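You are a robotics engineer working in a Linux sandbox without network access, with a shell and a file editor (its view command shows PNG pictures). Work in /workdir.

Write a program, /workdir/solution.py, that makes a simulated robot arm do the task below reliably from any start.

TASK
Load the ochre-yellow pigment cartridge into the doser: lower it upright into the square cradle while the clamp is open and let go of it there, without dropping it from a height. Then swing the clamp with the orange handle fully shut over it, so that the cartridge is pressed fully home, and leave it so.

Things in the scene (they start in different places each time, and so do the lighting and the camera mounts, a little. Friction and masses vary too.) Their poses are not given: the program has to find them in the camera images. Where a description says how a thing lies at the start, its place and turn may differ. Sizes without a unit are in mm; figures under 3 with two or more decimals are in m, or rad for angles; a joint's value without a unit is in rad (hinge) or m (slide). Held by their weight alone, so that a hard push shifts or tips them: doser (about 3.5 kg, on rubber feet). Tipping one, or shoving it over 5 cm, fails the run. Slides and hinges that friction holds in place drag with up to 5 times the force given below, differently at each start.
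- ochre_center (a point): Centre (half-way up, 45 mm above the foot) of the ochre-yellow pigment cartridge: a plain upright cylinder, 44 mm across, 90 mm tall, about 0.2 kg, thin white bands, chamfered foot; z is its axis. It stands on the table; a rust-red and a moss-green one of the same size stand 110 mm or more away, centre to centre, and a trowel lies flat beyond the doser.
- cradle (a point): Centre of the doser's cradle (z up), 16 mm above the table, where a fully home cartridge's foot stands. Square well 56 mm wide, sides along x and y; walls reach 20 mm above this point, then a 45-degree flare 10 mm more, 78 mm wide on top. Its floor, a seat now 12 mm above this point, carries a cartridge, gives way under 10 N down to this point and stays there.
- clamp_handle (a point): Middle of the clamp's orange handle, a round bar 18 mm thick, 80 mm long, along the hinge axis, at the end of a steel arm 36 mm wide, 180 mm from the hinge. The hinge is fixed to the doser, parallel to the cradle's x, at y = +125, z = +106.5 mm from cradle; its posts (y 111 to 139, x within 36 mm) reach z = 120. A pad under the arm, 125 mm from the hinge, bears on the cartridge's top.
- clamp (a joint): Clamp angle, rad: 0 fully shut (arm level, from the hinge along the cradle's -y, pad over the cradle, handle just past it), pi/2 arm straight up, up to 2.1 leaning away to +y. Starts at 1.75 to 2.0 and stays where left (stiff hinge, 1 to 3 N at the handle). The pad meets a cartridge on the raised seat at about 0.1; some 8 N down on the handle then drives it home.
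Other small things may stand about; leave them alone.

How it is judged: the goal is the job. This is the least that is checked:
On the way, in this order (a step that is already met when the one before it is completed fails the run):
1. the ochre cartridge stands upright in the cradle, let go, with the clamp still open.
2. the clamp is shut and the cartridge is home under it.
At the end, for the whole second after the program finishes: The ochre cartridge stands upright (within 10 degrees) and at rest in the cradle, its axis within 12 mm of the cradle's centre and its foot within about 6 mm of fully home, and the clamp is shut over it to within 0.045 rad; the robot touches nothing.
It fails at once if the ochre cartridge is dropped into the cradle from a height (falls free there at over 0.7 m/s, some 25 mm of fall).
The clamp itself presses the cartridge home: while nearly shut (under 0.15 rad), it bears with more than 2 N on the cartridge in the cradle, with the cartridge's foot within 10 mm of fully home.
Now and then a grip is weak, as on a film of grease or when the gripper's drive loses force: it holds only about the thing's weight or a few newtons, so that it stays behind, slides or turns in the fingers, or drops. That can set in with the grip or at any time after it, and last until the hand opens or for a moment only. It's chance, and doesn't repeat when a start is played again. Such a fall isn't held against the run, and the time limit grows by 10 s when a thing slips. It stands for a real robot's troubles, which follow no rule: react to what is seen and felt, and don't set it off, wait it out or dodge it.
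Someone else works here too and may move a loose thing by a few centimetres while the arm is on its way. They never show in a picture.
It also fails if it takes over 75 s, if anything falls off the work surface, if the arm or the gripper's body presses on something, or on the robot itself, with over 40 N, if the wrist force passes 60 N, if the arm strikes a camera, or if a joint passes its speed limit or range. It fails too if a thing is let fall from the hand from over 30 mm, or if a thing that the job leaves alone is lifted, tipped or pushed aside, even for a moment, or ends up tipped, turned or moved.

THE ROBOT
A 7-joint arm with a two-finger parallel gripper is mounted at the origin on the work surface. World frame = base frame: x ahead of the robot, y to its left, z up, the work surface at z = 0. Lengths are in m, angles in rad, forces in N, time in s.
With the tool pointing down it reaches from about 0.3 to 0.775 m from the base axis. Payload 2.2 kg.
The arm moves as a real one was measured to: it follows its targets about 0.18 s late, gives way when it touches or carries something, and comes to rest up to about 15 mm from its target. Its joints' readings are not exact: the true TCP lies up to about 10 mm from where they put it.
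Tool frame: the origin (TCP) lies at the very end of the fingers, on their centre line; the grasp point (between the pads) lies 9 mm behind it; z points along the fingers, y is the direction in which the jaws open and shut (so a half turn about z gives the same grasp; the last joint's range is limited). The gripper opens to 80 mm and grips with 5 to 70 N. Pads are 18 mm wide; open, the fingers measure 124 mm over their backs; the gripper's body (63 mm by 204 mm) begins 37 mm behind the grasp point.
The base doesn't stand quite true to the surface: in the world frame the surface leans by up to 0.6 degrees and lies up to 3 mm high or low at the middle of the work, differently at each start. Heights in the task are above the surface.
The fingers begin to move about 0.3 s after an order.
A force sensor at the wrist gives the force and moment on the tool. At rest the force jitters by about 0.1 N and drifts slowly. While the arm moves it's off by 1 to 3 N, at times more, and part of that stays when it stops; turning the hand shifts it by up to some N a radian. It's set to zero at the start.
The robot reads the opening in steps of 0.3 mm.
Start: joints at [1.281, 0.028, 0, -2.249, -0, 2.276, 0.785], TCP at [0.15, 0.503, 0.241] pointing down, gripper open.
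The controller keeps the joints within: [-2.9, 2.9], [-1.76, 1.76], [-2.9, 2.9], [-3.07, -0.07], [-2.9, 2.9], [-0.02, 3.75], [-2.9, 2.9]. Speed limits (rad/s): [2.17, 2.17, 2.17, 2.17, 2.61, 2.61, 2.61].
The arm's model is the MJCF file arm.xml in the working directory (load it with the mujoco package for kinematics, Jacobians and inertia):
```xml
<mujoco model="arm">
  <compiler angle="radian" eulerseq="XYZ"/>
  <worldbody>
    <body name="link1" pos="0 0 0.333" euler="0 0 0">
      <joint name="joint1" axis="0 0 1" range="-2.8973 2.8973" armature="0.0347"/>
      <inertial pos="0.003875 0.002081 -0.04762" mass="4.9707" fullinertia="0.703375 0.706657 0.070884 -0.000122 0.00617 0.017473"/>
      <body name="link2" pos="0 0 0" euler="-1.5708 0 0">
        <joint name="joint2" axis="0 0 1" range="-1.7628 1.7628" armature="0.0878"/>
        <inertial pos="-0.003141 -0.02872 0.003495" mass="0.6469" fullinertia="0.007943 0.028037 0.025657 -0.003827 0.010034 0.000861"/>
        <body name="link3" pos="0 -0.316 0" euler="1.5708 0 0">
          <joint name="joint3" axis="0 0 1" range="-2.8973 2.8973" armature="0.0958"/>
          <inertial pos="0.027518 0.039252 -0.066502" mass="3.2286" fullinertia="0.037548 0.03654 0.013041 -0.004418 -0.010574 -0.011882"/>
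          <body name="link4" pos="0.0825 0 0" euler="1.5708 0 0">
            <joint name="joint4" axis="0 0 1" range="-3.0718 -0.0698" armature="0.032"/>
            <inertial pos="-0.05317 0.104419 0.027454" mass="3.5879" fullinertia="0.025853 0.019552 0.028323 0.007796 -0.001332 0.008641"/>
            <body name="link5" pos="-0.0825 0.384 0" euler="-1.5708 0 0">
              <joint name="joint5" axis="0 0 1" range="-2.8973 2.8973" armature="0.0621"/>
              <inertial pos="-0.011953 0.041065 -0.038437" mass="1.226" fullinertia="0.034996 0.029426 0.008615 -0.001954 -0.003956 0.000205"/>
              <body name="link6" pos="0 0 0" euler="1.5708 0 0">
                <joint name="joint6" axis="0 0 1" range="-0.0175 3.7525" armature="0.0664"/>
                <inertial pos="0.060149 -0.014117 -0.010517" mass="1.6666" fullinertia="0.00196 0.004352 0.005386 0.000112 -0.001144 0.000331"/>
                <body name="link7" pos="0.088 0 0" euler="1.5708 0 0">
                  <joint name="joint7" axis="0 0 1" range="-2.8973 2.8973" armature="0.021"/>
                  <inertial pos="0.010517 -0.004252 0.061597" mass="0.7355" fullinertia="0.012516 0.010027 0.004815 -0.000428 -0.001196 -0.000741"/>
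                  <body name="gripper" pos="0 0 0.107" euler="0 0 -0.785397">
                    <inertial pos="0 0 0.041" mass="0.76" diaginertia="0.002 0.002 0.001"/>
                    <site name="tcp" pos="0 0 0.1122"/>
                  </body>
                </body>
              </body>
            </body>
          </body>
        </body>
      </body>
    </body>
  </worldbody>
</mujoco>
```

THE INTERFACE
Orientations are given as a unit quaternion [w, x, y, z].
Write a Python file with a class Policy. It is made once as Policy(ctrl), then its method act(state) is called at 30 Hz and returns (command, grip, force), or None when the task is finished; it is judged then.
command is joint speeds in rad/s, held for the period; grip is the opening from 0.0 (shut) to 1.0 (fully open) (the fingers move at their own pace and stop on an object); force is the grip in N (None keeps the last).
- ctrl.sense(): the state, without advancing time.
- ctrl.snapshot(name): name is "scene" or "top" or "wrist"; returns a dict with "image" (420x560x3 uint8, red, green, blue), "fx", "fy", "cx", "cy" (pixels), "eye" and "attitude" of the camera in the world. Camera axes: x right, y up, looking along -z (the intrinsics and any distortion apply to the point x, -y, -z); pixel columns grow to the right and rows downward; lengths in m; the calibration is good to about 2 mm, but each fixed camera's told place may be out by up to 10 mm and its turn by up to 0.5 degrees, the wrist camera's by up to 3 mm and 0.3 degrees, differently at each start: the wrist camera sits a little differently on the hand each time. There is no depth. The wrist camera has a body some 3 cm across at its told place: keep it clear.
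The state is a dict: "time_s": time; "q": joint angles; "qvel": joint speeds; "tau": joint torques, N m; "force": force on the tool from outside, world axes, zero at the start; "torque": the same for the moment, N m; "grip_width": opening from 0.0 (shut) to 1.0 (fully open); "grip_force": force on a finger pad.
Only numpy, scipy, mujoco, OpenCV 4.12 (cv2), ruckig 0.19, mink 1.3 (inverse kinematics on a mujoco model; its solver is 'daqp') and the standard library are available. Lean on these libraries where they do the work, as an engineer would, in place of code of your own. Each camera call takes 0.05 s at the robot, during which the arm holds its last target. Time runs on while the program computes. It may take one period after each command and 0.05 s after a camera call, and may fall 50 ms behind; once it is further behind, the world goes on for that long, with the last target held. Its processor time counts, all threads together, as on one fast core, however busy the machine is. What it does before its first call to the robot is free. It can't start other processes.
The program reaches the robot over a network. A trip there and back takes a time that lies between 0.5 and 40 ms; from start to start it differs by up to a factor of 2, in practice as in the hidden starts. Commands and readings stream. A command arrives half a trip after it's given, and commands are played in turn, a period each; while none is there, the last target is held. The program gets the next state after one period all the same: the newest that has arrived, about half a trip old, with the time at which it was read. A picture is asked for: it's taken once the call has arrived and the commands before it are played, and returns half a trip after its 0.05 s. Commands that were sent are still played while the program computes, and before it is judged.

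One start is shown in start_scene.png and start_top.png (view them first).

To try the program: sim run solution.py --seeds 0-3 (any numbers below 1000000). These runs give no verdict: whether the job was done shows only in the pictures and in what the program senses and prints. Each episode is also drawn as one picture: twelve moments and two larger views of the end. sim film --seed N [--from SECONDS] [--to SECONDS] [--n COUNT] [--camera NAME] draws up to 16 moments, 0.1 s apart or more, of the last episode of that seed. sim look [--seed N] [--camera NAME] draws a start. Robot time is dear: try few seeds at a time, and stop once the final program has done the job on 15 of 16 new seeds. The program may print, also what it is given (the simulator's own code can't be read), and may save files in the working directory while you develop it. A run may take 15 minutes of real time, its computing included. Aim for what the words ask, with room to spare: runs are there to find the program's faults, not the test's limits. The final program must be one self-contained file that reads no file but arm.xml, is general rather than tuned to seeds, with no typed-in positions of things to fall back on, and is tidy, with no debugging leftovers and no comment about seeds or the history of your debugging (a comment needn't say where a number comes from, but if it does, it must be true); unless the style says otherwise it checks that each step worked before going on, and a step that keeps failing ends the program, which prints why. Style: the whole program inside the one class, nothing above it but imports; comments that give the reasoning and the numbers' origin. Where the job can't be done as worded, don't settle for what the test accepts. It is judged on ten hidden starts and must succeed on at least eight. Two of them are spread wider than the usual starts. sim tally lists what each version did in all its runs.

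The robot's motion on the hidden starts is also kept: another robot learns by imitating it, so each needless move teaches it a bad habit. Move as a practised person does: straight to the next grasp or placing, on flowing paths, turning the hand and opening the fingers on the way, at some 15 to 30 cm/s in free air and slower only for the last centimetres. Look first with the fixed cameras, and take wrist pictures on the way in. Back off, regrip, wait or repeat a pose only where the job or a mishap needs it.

View /workdir/start_scene.png

View /workdir/start_top.png

```bash
cd /workdir; ls -la; sim --help; sim run --help; sim look --help; sim film --help; nproc; python -V
```

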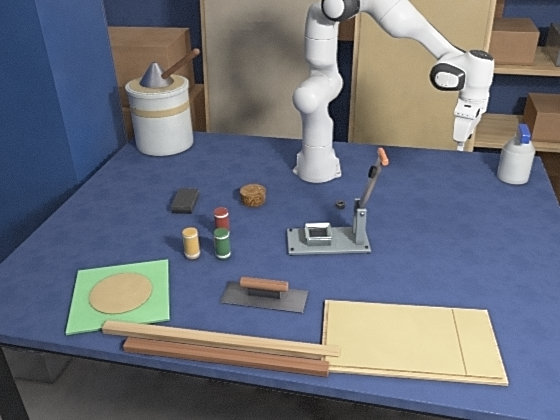

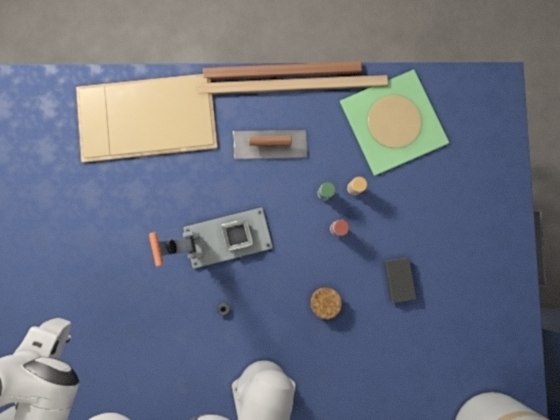

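```text
total 628
drwxr-xr-x  3 agent agent   4096 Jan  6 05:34 .
drwxr-xr-x 23 root  root    4096 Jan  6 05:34 ..
-rw-r--r--  1 agent agent   2543 Jan  1  1970 arm.xml
drwxr-xr-x  2 agent agent   4096 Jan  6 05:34 pics
-rw-r--r--  1 agent agent 336609 Jan  1  1970 start_scene.png
-rw-r--r--  1 agent agent 282927 Jan  1  1970 start_top.png
usage: sim [-h] {run,look,film,tally} ...

positional arguments:
  {run,look,film,tally}

options:
  -h, --help            show this help message and exit
usage: sim run [-h] [--seeds SEEDS] [--film] program

positional arguments:
  program

options:
  -h, --help     show this help message and exit
  --seeds SEEDS
  --film
usage: sim look [-h] [--seed SEED] [--camera CAMERA]

options:
  -h, --help       show this help message and exit
  --seed SEED
  --camera CAMERA
usage: sim film [-h] [--seed SEED] [--from START] [--to STOP] [--n N]
                [--camera CAMERA]

options:
  -h, --help       show this help message and exit
  --seed SEED
  --from START
  --to STOP
  --n N
  --camera CAMERA
4
Python 3.13.15
```

```bash
cd /workdir; for s in 0 1 2; do sim look --seed $s; done; sim look --seed 0 --camera wrist; ls -la pics; sim tally
```

```text
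picture: /workdir/pics/look_1.png
picture: /workdir/pics/look_2.png
picture: /workdir/pics/look_3.png
picture: /workdir/pics/look_4.png
total 1280
drwxr-xr-x 2 agent agent   4096 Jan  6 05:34 .
drwxr-xr-x 3 agent agent   4096 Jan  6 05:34 ..
-rw-r--r-- 1 agent agent 344009 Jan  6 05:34 look_1.png
-rw-r--r-- 1 agent agent 332084 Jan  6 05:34 look_2.png
-rw-r--r-- 1 agent agent 345747 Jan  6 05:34 look_3.png
-rw-r--r-- 1 agent agent 270679 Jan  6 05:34 look_4.png
no runs yet
```

View /workdir/pics/look_1.png

View /workdir/pics/look_2.png

View /workdir/pics/look_3.png

View /workdir/pics/look_4.png

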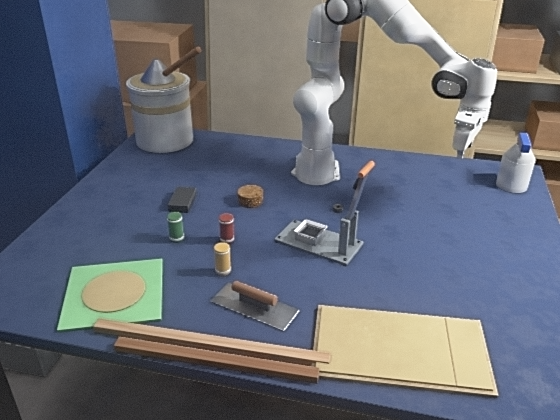

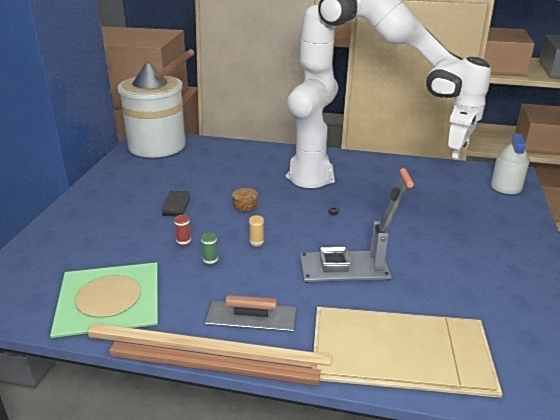

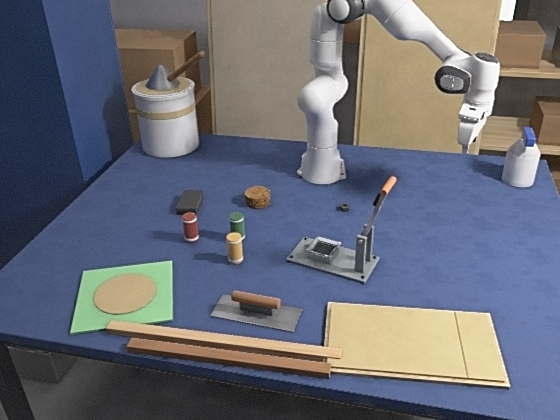

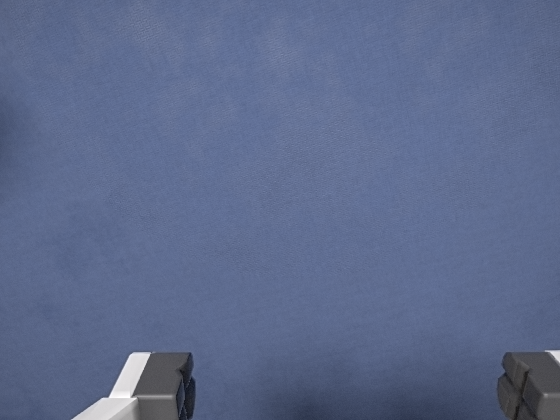

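```bash
cd /workdir; mkdir -p dev data; cat > dev/probe0.py <<'E'
import numpy as np, pickle, time, os
class Policy:
    def __init__(s, ctrl): s.c=ctrl
    def act(s, st):
        d={n:s.c.snapshot(n) for n in ("top","scene","wrist")}
        d['state']=st
        print(st)
        for n in ("top","scene","wrist"): print(n,{k:v for k,v in d[n].items() if k!='image'})
        pickle.dump(d,open('data/p0_%d.pkl'%time.time_ns(),'wb'))
        return None
E
time sim run dev/probe0.py --seeds 0-5; ls data pics
```

```text
seed 0: ran (1.47 s)
  peaks (forces smoothed over 0.04 s; joint_speed as a share of its limit): {'wrist_N': 0.03, 'joint_speed': 0.0}
  printed:
    {'time_s': 0.0, 'q': array([ 1.28089786e+00,  3.09810556e-02,  1.04534218e-04, -2.24865814e+00,
           -1.45672836e-07,  2.27633407e+00,  7.85404526e-01]), 'qvel': array([-7.42252456e-04, -4.95697461e-04, -6.79854254e-04,  1.70779615e-05,
            3.49971011e-04,  1.01034618e-03,  8.91093790e-05]), 'tau': array([-9.50176348e-02, -2.97795866e+01, -1.09931126e-03,  2.10967494e+01,
            4.64816414e-01,  2.35776080e+00,  3.45747799e-02]), 'force': array([0., 0., 0.]), 'torque': array([-0.00274113, -0.00177306, -0.00412309]), 'grip_force': 0.0, 'grip_width': 0.9992670807453415}
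    top {'fx': 453.39831394881674, 'fy': 453.39831394881674, 'cx': 277.4489557126286, 'cy': 206.69898124006977, 'eye': array([ 0.38721009, -0.04607002,  1.4015741 ]), 'attitude': array([-0.70231962, -0.04069563,  0.03820023,  0.70967018])}
    scene {'fx': 555.8494318586368, 'fy': 555.8494318586368, 'cx': 276.69701205960723, 'cy': 202.41604070041018, 'eye': array([1.84133985, 0.28189655, 1.03386527]), 'attitude': array([0.53760147, 0.30851876, 0.37951858, 0.68685259])}
    wrist {'fx': 433.57802145902093, 'fy': 433.57802145902093, 'cx': 285.35277723642224, 'cy': 212.5842068394734, 'eye': array([0.1582    , 0.58126526, 0.33139061]), 'attitude': array([ 0.97261231, -0.18177578,  0.02640901, -0.1424269 ])}
seed 1: ran (1.47 s)
  peaks (forces smoothed over 0.04 s; joint_speed as a share of its limit): {'wrist_N': 0.03, 'joint_speed': 0.0}
  printed:
    {'time_s': 0.0, 'q': array([ 1.28090066e+00,  3.09821306e-02,  1.00589404e-04, -2.24866042e+00,
            6.34309840e-07,  2.27634598e+00,  7.85398851e-01]), 'qvel': array([-0.00059303,  0.00091414,  0.0009002 ,  0.0007155 ,  0.00075227,
            0.00046355,  0.00027266]), 'tau': array([ -0.27493694, -29.55220834,  -0.15884428,  21.23675844,
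             0.51097194,   2.39012814,   0.03365867]), 'force': array([0., 0., 0.]), 'torque': array([ 0.00406871, -0.00930901,  0.00275417]), 'grip_force': 0.0, 'grip_width': 0.9992670807453415}
    top {'fx': 453.39831394881674, 'fy': 453.39831394881674, 'cx': 277.4489557126286, 'cy': 206.69898124006977, 'eye': array([ 0.37625478, -0.02540934,  1.41787779]), 'attitude': array([-0.69879533, -0.04127243,  0.03830748,  0.71310182])}
    scene {'fx': 555.8494318586368, 'fy': 555.8494318586368, 'cx': 276.69701205960723, 'cy': 202.41604070041018, 'eye': array([1.85380551, 0.26793858, 0.97609543]), 'attitude': array([0.54140313, 0.31578481, 0.38501762, 0.67743933])}
    wrist {'fx': 433.57802145902093, 'fy': 433.57802145902093, 'cx': 285.35277723642224, 'cy': 212.5842068394734, 'eye': array([0.15819982, 0.581266  , 0.33139116]), 'attitude': array([ 0.97261287, -0.18177275,  0.02640854, -0.14242703])}
seed 2: ran (1.47 s)
  peaks (forces smoothed over 0.04 s; joint_speed as a share of its limit): {'wrist_N': 0.02, 'joint_speed': 0.0}
  printed:
    {'time_s': 0.0, 'q': array([ 1.28090442e+00,  3.09839946e-02,  1.02338381e-04, -2.24865849e+00,
           -2.57695040e-06,  2.27634269e+00,  7.85400672e-01]), 'qvel': array([ 4.21721118e-04,  1.78889509e-04,  4.23519924e-04, -5.60689650e-04,
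            2.31560073e-04, -1.02160678e-05,  1.08717218e-04]), 'tau': array([-5.07464903e-02, -2.98167991e+01, -4.15096869e-03,  2.10764011e+01,
            4.76206057e-01,  2.35746350e+00, -1.51434932e-02]), 'force': array([0., 0., 0.]), 'torque': array([ 0.00102469,  0.00534587, -0.00291156]), 'grip_force': 0.0, 'grip_width': 0.9992670807453415}
    top {'fx': 453.39831394881674, 'fy': 453.39831394881674, 'cx': 277.4489557126286, 'cy': 206.69898124006977, 'eye': array([ 0.37694139, -0.0210394 ,  1.4258689 ]), 'attitude': array([ 0.71104058,  0.0367194 , -0.04820965, -0.70053466])}
    scene {'fx': 555.8494318586368, 'fy': 555.8494318586368, 'cx': 276.69701205960723, 'cy': 202.41604070041018, 'eye': array([1.85739689, 0.28999416, 1.01548702]), 'attitude': array([0.54282786, 0.29975795, 0.38688234, 0.68249919])}
    wrist {'fx': 433.57802145902093, 'fy': 433.57802145902093, 'cx': 285.35277723642224, 'cy': 212.5842068394734, 'eye': array([0.15820256, 0.58126522, 0.33138915]), 'attitude': array([ 0.97261219, -0.18177648,  0.026409  , -0.14242684])}
seed 3: ran (1.47 s)
  peaks (forces smoothed over 0.04 s; joint_speed as a share of its limit): {'wrist_N': 0.05, 'joint_speed': 0.0}
  printed:
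    {'time_s': 0.0, 'q': array([ 1.28090177e+00,  3.09851859e-02,  9.92985341e-05, -2.24865675e+00,
            4.53705067e-06,  2.27633961e+00,  7.85401509e-01]), 'qvel': array([ 5.03872952e-05,  8.53819632e-04,  1.95779063e-04,  7.80779808e-04,
            4.17607472e-04, -4.30710278e-04,  1.21324146e-04]), 'tau': array([  0.25799973, -29.76227315,   0.27426869,  21.05049692,
             0.47292069,   2.38610068,   0.04333193]), 'force': array([0., 0., 0.]), 'torque': array([-0.0027079 , -0.00376447, -0.00575653]), 'grip_force': 0.0, 'grip_width': 0.9992670807453415}
    top {'fx': 453.39831394881674, 'fy': 453.39831394881674, 'cx': 277.4489557126286, 'cy': 206.69898124006977, 'eye': array([ 0.37787121, -0.03179513,  1.42304668]), 'attitude': array([ 0.71439081,  0.03775199, -0.031496  , -0.69801759])}
    scene {'fx': 555.8494318586368, 'fy': 555.8494318586368, 'cx': 276.69701205960723, 'cy': 202.41604070041018, 'eye': array([1.84959382, 0.27955617, 1.02490804]), 'attitude': array([0.54362049, 0.29842665, 0.38295048, 0.68466578])}
    wrist {'fx': 433.57802145902093, 'fy': 433.57802145902093, 'cx': 285.35277723642224, 'cy': 212.5842068394734, 'eye': array([0.1582011 , 0.58126587, 0.33138928]), 'attitude': array([ 0.97261227, -0.18177608,  0.02640891, -0.14242682])}
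seed 4: ran (1.47 s)
  peaks (forces smoothed over 0.04 s; joint_speed as a share of its limit): {'wrist_N': 0.04, 'joint_speed': 0.0}
  printed:
    {'time_s': 0.0, 'q': array([ 1.28090123e+00,  3.09827992e-02,  1.01653923e-04, -2.24865530e+00,
            1.30985614e-06,  2.27634458e+00,  7.85395473e-01]), 'qvel': array([-2.33820424e-04, -2.72259292e-04, -5.73046946e-04, -1.01014013e-03,
           -2.14411505e-04, -4.08489635e-04,  1.93139873e-07]), 'tau': array([-1.87935297e-01, -2.96216696e+01, -1.45145221e-01,  2.11953294e+01,
            4.59890054e-01,  2.43678664e+00, -2.65622429e-02]), 'force': array([0., 0., 0.]), 'torque': array([ 0.01069228, -0.00767964,  0.01148228]), 'grip_force': 0.0, 'grip_width': 0.9992670807453415}
    top {'fx': 453.39831394881674, 'fy': 453.39831394881674, 'cx': 277.4489557126286, 'cy': 206.69898124006977, 'eye': array([ 0.37473753, -0.03736385,  1.42230935]), 'attitude': array([ 0.70887615,  0.04604421, -0.03694385, -0.70285823])}
    scene {'fx': 555.8494318586368, 'fy': 555.8494318586368, 'cx': 276.69701205960723, 'cy': 202.41604070041018, 'eye': array([1.86280829, 0.30814849, 1.01058542]), 'attitude': array([0.54063758, 0.30922991, 0.39400272, 0.67590659])}
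    wrist {'fx': 433.57802145902093, 'fy': 433.57802145902093, 'cx': 285.35277723642224, 'cy': 212.5842068394734, 'eye': array([0.1581985 , 0.58126624, 0.33139118]), 'attitude': array([ 0.97261296, -0.18177245,  0.0264084 , -0.14242685])}
seed 5: ran (1.47 s)
  peaks (forces smoothed over 0.04 s; joint_speed as a share of its limit): {'wrist_N': 0.03, 'joint_speed': 0.0}
  printed:
    {'time_s': 0.0, 'q': array([ 1.28090168e+00,  3.09806360e-02,  1.00792650e-04, -2.24866367e+00,
            1.83160061e-06,  2.27633444e+00,  7.85394526e-01]), 'qvel': array([-3.85774295e-04, -1.33431410e-03,  1.88367116e-04, -6.66763120e-04,
            7.79174883e-05, -8.70650020e-04, -4.83772729e-04]), 'tau': array([-8.24784509e-02, -2.98875712e+01, -2.03036162e-02,  2.10020371e+01,
            4.46062844e-01,  2.34438986e+00,  5.34457642e-02]), 'force': array([0., 0., 0.]), 'torque': array([-0.00090362,  0.00241871,  0.00387721]), 'grip_force': 0.0, 'grip_width': 0.9992670807453415}
    top {'fx': 453.39831394881674, 'fy': 453.39831394881674, 'cx': 277.4489557126286, 'cy': 206.69898124006977, 'eye': array([ 0.37680425, -0.02773864,  1.40654325]), 'attitude': array([-0.69952602, -0.03523836,  0.04124124,  0.71254527])}
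    scene {'fx': 555.8494318586368, 'fy': 555.8494318586368, 'cx': 276.69701205960723, 'cy': 202.41604070041018, 'eye': array([1.84958408, 0.26925155, 1.01536848]), 'attitude': array([0.52931667, 0.31186753, 0.38193774, 0.69042456])}
    wrist {'fx': 433.57802145902093, 'fy': 433.57802145902093, 'cx': 285.35277723642224, 'cy': 212.5842068394734, 'eye': array([0.15820299, 0.58126503, 0.33138959]), 'attitude': array([ 0.9726121 , -0.18177684,  0.02640913, -0.14242696])}
6 run
data:
p0_1799213682350627714.pkl
p0_1799213682498884375.pkl
p0_1799213682499025775.pkl
p0_1799213682870426369.pkl
p0_1799213684069777786.pkl
p0_1799213684112113399.pkl

pics:
look_1.png
look_2.png
look_3.png
look_4.png

real	0m3.494s
user	0m0.021s
sys	0m0.005s
```

```bash
cd /workdir; cat > dev/common.py <<'E'
import numpy as np, pickle, glob, cv2, mujoco
from scipy.spatial.transform import Rotation as Rot
np.set_printoptions(precision=4,suppress=True,linewidth=160)
m=mujoco.MjModel.from_xml_path('/workdir/arm.xml'); d=mujoco.MjData(m)
def fk(q):
    d.qpos[:]=q; mujoco.mj_kinematics(m,d); return d.site_xpos[0].copy(), d.site_xmat[0].reshape(3,3).copy()
def camR(s): return Rot.from_quat(s['attitude'],scalar_first=True).as_matrix()@np.diag([1,-1,-1.])
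def ray(s,u,v): return camR(s)@np.array([(u-s['cx'])/s['fx'],(v-s['cy'])/s['fy'],1])
def onz(s,u,v,z):
    r=ray(s,u,v); return s['eye']+r*(z-s['eye'][2])/r[2]
def proj(s,P):
    p=(np.asarray(P)-s['eye'])@camR(s); return np.stack([s['fx']*p[...,0]/p[...,2]+s['cx'],s['fy']*p[...,1]/p[...,2]+s['cy']],-1)
def save(n,im): cv2.imwrite(n,im[...,::-1])
E
cat > dev/v0.py <<'E'
from common import *
D=[pickle.load(open(f,'rb')) for f in sorted(glob.glob('../data/p0*'))]
p,R=fk(D[0]['state']['q']); w=D[0]['wrist']
print(p,R); print(R.T@(w['eye']-p)); print(R.T@camR(w))
t=[cv2.resize(x['top']['image'][130:330,120:420],None,fx=2.2,fy=2.2,interpolation=cv2.INTER_CUBIC) for x in D]
save('../pics/a.png',np.vstack([np.hstack(t[i:i+2]) for i in (0,2,4)]))
t=[cv2.resize(x['scene']['image'][140:330,140:440],None,fx=2.2,fy=2.2,interpolation=cv2.INTER_CUBIC) for x in D]
save('../pics/b.png',np.vstack([np.hstack(t[i:i+2]) for i in (0,2,4)]))
E
cd dev; python v0.py
```

View /workdir/pics/a.png

View /workdir/pics/b.png

```text
[0.1499 0.5029 0.2395] [[ 0.2858  0.9583 -0.001 ]
 [ 0.9583 -0.2858 -0.0032]
 [-0.0033 -0.     -1.    ]]
[ 0.0772 -0.0145 -0.0922]
[[-0.0009 -0.9337 -0.358 ]
 [ 1.     -0.001   0.    ]
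 [-0.0004 -0.358   0.9337]]
```

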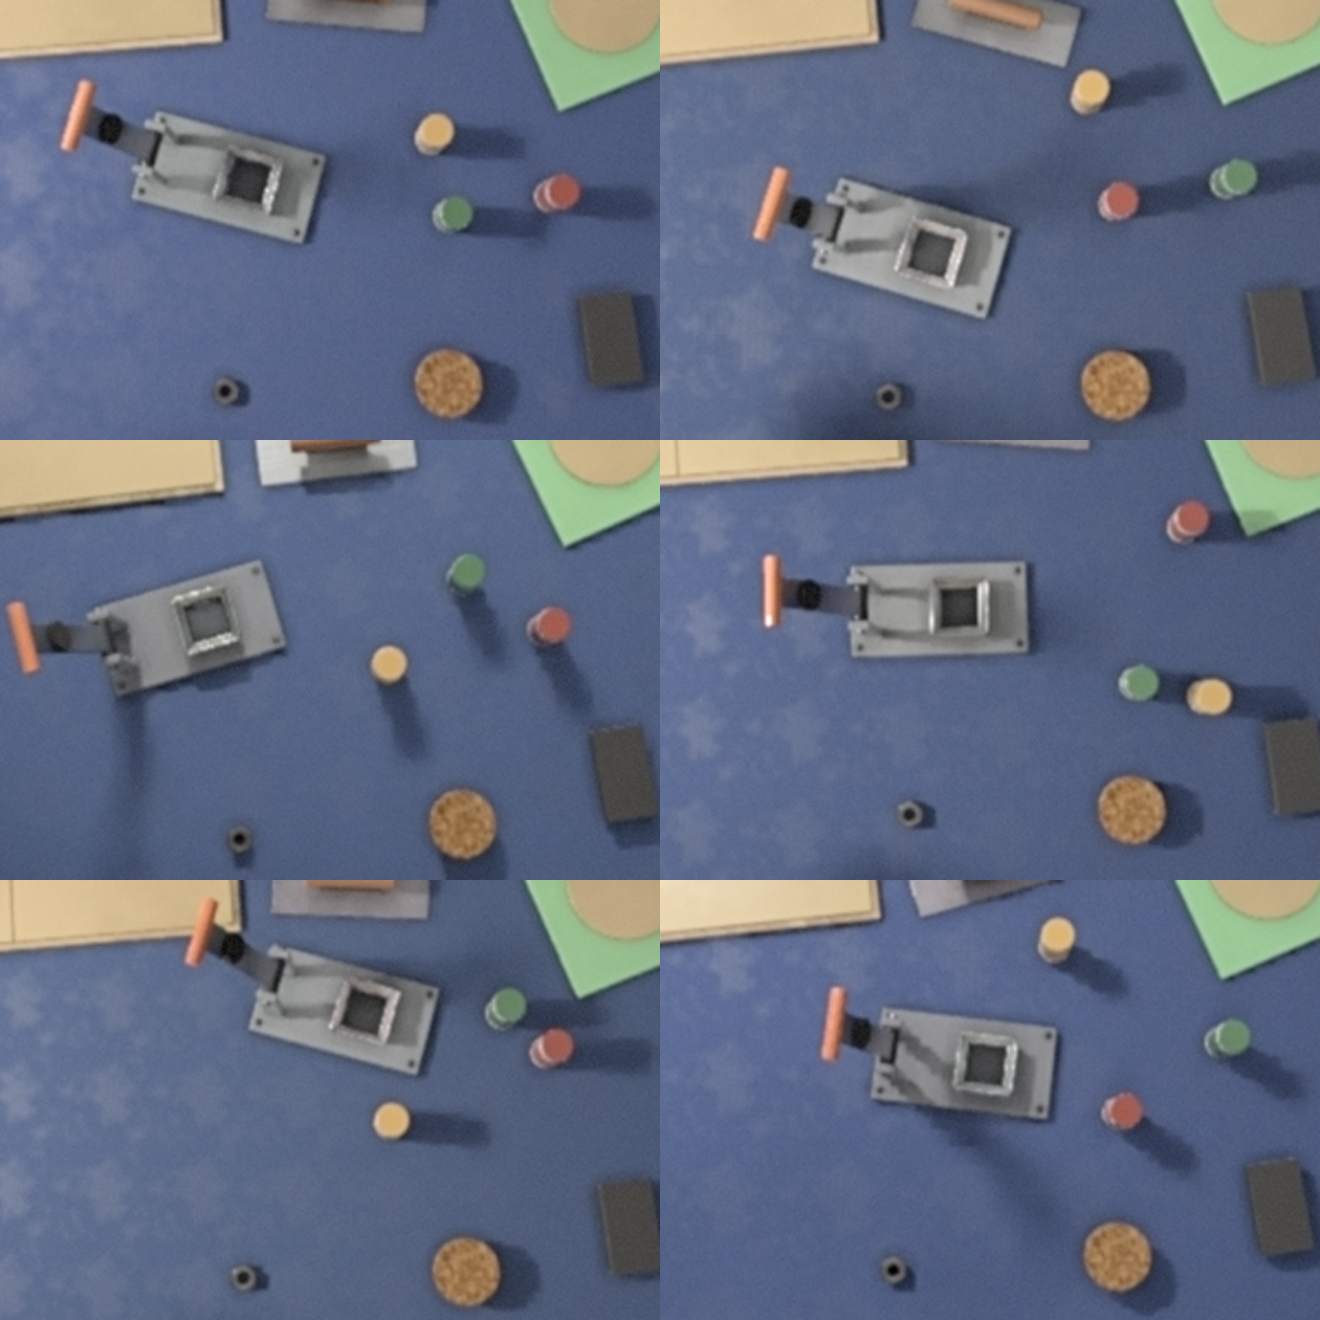

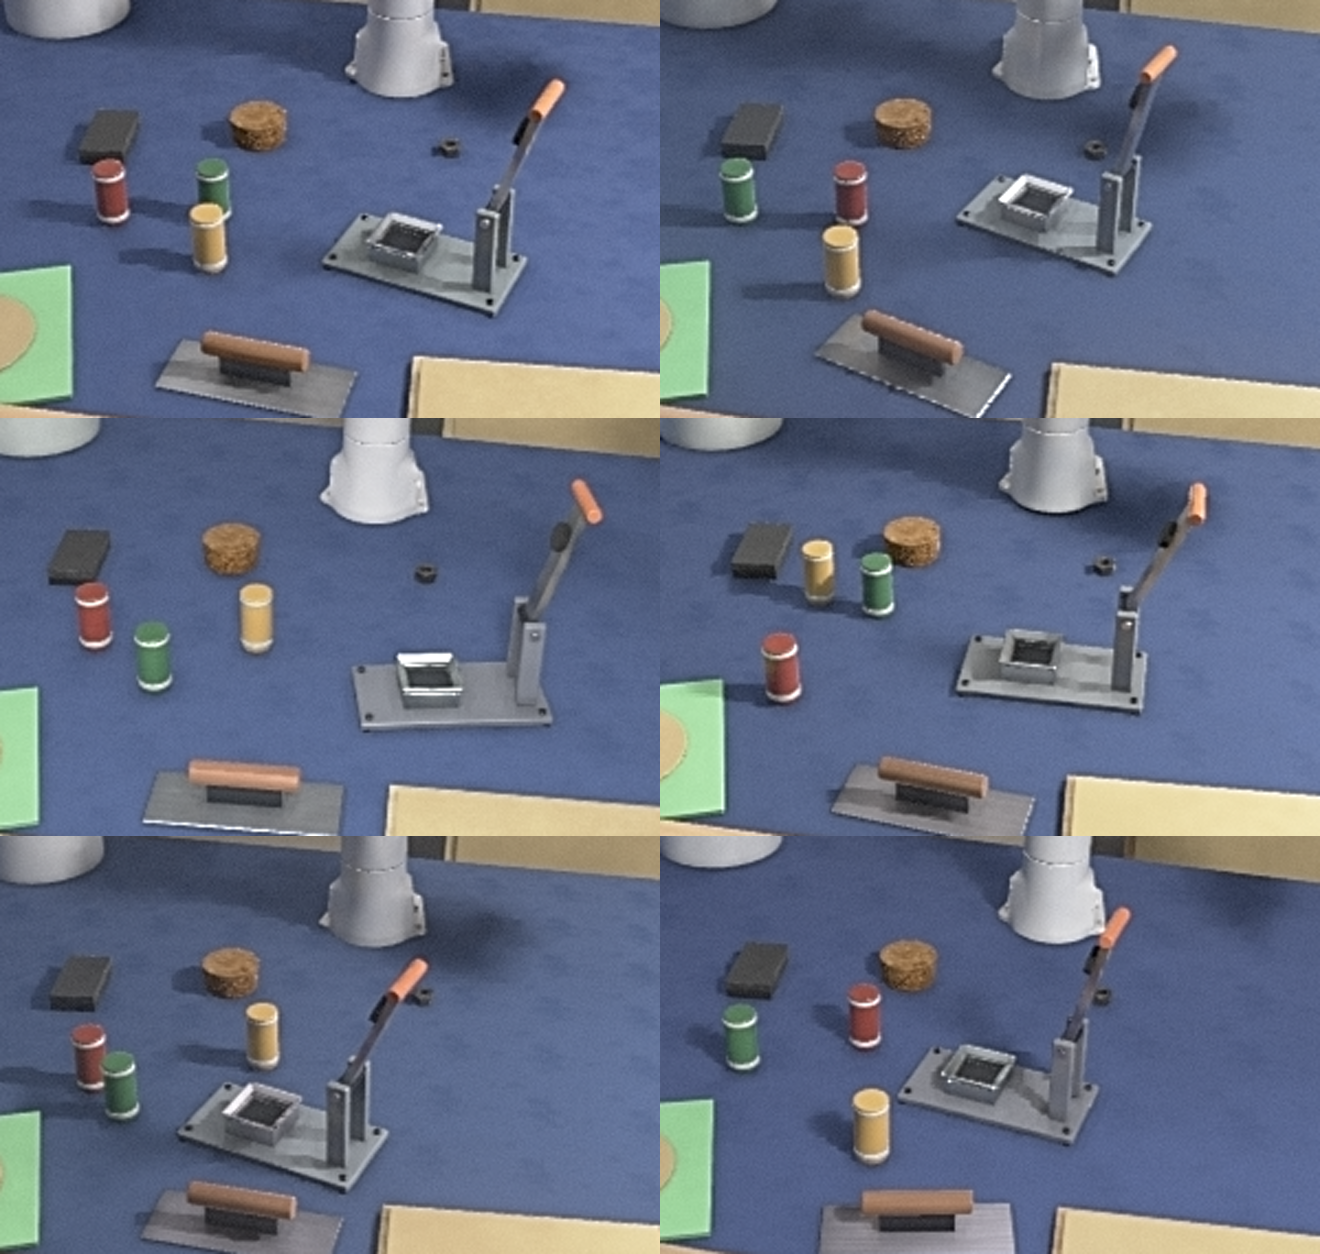

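```bash
cd /workdir/dev; cat > v1.py <<'E'
from common import *
D=[pickle.load(open(f,'rb')) for f in sorted(glob.glob('../data/p0*'))]
out=[]
for x in D:
    s=x['top']; im=s['image']; hsv=cv2.cvtColor(im,cv2.COLOR_RGB2HSV)
    h,sa,v=[hsv[...,i].astype(int) for i in range(3)]
    warm=((h<30)&(sa>70)&(v>90)).astype(np.uint8)
    n,l,st,c=cv2.connectedComponentsWithStats(warm)
    for i in range(1,n):
        if st[i,4]>40: print(st[i,4],c[i].round(),np.median(hsv[l==i],0),onz(s,*c[i],.09)[:2])
    grey=((sa<60)&(v>70)).astype(np.uint8)
    grey=cv2.morphologyEx(grey,cv2.MORPH_OPEN,np.ones((3,3)))
    n,l,st,c=cv2.connectedComponentsWithStats(grey)
    for i in range(1,n):
        if 1000<st[i,4]<4000:
            vv,uu=np.nonzero(l==i); P=np.array([onz(s,a,b,.016)[:2] for a,b in zip(uu,vv)],np.float32)
            print(' grey',st[i,4],np.median(hsv[l==i],0),cv2.minAreaRect(P))
    print(hsv[300,150],hsv[250,400])
    out.append(np.hstack([cv2.cvtColor(hsv[...,1],cv2.COLOR_GRAY2RGB),im]))
save('../pics/a.png',np.vstack(out[:3]))
E
python v1.py
```

View /workdir/pics/a.png

```text
11407 [186. 108.] [ 19.  80. 209.] [0.8363 0.2389]
1868 [395. 128.] [ 19.  82. 184.] [ 0.7856 -0.397 ]
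358 [278. 124.] [ 12. 102. 157.] [ 0.7909 -0.0398]
185 [156. 182.] [  9. 108. 202.] [0.6063 0.321 ]
148 [318. 190.] [ 18. 103. 207.] [ 0.5918 -0.1617]
118 [375. 217.] [  3. 122. 153.] [ 0.5123 -0.3324]
646 [324. 304.] [ 15. 122. 154.] [ 0.2566 -0.1802]
 grey 1152 [ 62.  49. 183.] ((0.8084518909454346, -0.41541388630867004), (0.26742446422576904, 0.2665765583515167), 22.451852798461914)
 grey 1623 [ 11.  11. 130.] ((0.8011823892593384, -0.03910232335329056), (0.233002707362175, 0.09381852298974991), 86.2006607055664)
 grey 3322 [ 90.   5. 134.] ((0.5391172170639038, 0.14409160614013672), (0.2938173711299896, 0.13531236350536346), 76.01451110839844)
 grey 3905 [ 12.  11. 174.] ((-0.0016173794865608215, 0.07905793935060501), (0.1721208393573761, 0.3399816155433655), 0.4713556170463562)
 grey 1263 [130.   6. 149.] ((-0.04842156544327736, -0.6882626414299011), (0.06589072197675705, 0.2441125512123108), 0.471355676651001)
[113  84 149] [112  96 128]
12053 [186. 108.] [ 19.  80. 216.] [0.8346 0.227 ]
1940 [397. 123.] [ 19.  80. 198.] [ 0.7795 -0.3991]
388 [272. 134.] [ 12.  95. 170.] [ 0.7521 -0.0294]
178 [316. 170.] [ 18. 102. 221.] [ 0.6402 -0.1561]
226 [171. 222.] [  9. 109. 219.] [0.4917 0.2676]
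137 [329. 221.] [  4. 115. 171.] [ 0.4916 -0.1916]
695 [327. 305.] [ 15. 123. 165.] [ 0.2527 -0.1799]
 grey 1207 [ 61.  50. 194.] ((0.8017871975898743, -0.41655340790748596), (0.2667867839336395, 0.2660372853279114), 22.461627960205078)
 grey 1772 [ 12.   9. 139.] ((0.7605868577957153, -0.028165295720100403), (0.23425982892513275, 0.0965956449508667), 73.42218780517578)
 grey 3791 [ 60.   4. 146.] ((0.43835487961769104, 0.10262743383646011), (0.28013187646865845, 0.13747361302375793), 72.70415496826172)
 grey 1142 [15. 13. 80.] ((0.3091500699520111, -0.4131830036640167), (0.1312720626592636, 0.07897252589464188), 7.655196666717529)
 grey 3089 [ 15.  11. 171.] ((-0.0005305185914039612, 0.004670403897762299), (0.19147713482379913, 0.16141538321971893), 89.49616241455078)
 grey 1226 [120.   7. 110.] ((-0.05648644641041756, -0.6863695979118347), (0.23011904954910278, 0.06166134774684906), 89.49615478515625)
[111  84 145] [111  91 120]
10877 [185. 115.] [ 19.  78. 215.] [0.8098 0.2518]
1891 [395. 125.] [ 20.  82. 202.] [ 0.7661 -0.3807]
275 [272. 129.] [ 11.  96. 149.] [ 0.7612 -0.0105]
224 [131. 220.] [  8. 112. 198.] [0.497 0.411]
133 [371. 214.] [  4. 117. 158.] [ 0.4996 -0.2954]
139 [297. 232.] [ 18. 105. 208.] [ 0.4518 -0.076 ]
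661 [330. 304.] [ 15. 127. 150.] [ 0.2404 -0.166 ]
 grey 1779 [ 30.   7. 185.] ((0.7722469568252563, -0.008261598646640778), (0.09638125449419022, 0.23163379728794098), 6.058846473693848)
 grey 3505 [110.   6. 134.] ((0.509026825428009, 0.22250646352767944), (0.13452568650245667, 0.29364457726478577), 15.151683807373047)
 grey 3515 [ 18.  12. 186.] ((-0.01170504093170166, 0.08270403742790222), (0.32610687613487244, 0.16612794995307922), 88.95901489257812)
 grey 1697 [ 37.  13. 168.] ((-0.07050822675228119, -0.6887034177780151), (0.27656424045562744, 0.07657027244567871), 88.95901489257812)
[111  90 130] [111  95 124]
11173 [199. 101.] [ 19.  78. 217.] [0.8246 0.228 ]
1929 [409. 120.] [ 20.  80. 192.] [ 0.778  -0.4067]
331 [280. 114.] [ 12.  95. 141.] [ 0.7885 -0.0192]
124 [361. 165.] [  4. 115. 161.] [ 0.6377 -0.265 ]
176 [172. 197.] [  9.  107.  185.5] [0.5296 0.2962]
175 [370. 246.] [ 18. 102. 208.] [ 0.3991 -0.2927]
658 [334. 298.] [ 15. 124. 160.] [ 0.2477 -0.1897]
 grey 1754 [116.  12. 140.] ((0.7992786765098572, -0.017453975975513458), (0.2345561981201172, 0.09558094292879105), 87.00428009033203)
 grey 3298 [ 30.   4. 135.] ((0.513748288154602, 0.09764602780342102), (0.13479816913604736, 0.290287047624588), 2.9183175563812256)
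 grey 1062 [15. 13. 76.] ((0.30606263875961304, -0.4233640730381012), (0.12890928983688354, 0.07739968597888947), 7.522802352905273)
 grey 1751 [ 18.  11. 205.] ((-0.09040799736976624, 0.44498568773269653), (0.08377562463283539, 0.2518449127674103), 1.506021499633789)
 grey 1593 [ 30.  11. 143.] ((-0.06349465250968933, -0.6984124779701233), (0.07748211920261383, 0.25468453764915466), 1.5060219764709473)
[112  90 145] [111 104  83]
11311 [198. 114.] [ 19.  81. 210.] [0.8151 0.2256]
1935 [404. 131.] [ 19.  82. 187.] [ 0.7651 -0.3978]
348 [279. 129.] [ 11.  98. 149.] [ 0.7676 -0.0228]
134 [373. 205.] [  4. 114. 156.] [ 0.5392 -0.3005]
143 [298. 239.] [ 18. 105. 212.] [ 0.4372 -0.0809]
666 [332. 308.] [ 15. 124. 155.] [ 0.2401 -0.1791]
 grey 1061 [ 61.  50. 182.] ((0.7863884568214417, -0.41454917192459106), (0.2660585045814514, 0.2645082473754883), 22.5540828704834)
 grey 1698 [144.  14. 132.] ((0.7780203819274902, -0.02066473662853241), (0.23202866315841675, 0.09444332122802734), 88.25729370117188)
 grey 3215 [ 90.   4. 136.] ((0.603169858455658, 0.0036073923110961914), (0.2875198423862457, 0.13554313778877258), 75.30726623535156)
 grey 3532 [ 15.  12. 164.] ((-0.013409778475761414, 0.08753705769777298), (0.16044677793979645, 0.3509729206562042), 0.7648745775222778)
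[111  89 140] [111  86 118]
3108 [268.  87.] [ 16.  78. 183.] [ 0.8834 -0.02  ]
1857 [395. 121.] [ 20.  79. 193.] [ 0.77   -0.3964]
293 [269. 120.] [ 12.  95. 157.] [ 0.7817 -0.02  ]
152 [300. 156.] [ 18. 102. 217.] [ 0.6696 -0.1106]
200 [199. 195.] [  7. 110. 209.] [0.5572 0.188 ]
122 [331. 235.] [  3.5 119.  160. ] [ 0.4352 -0.1934]
648 [328. 301.] [ 15. 121. 156.] [ 0.2462 -0.1787]
 grey 1195 [ 62.  51. 193.] ((0.809935450553894, -0.40727728605270386), (0.3029702305793762, 0.26245036721229553), 22.437257766723633)
 grey 1615 [144.  13. 138.] ((0.7915586233139038, -0.017103523015975952), (0.09336836636066437, 0.23140975832939148), 15.322498321533203)
 grey 3191 [120.   6. 132.] ((0.510499894618988, 0.024097681045532227), (0.2601715326309204, 0.13258042931556702), 82.2087631225586)
 grey 3909 [ 20.   8. 192.] ((-0.009787216782569885, 0.08004786819219589), (0.3375103175640106, 0.17380553483963013), 88.77363586425781)
 grey 1947 [ 18.   3. 168.] ((-0.07088771462440491, -0.7035433053970337), (0.30180156230926514, 0.08517416566610336), 88.77363586425781)
[112  97 140] [112  96 127]
```

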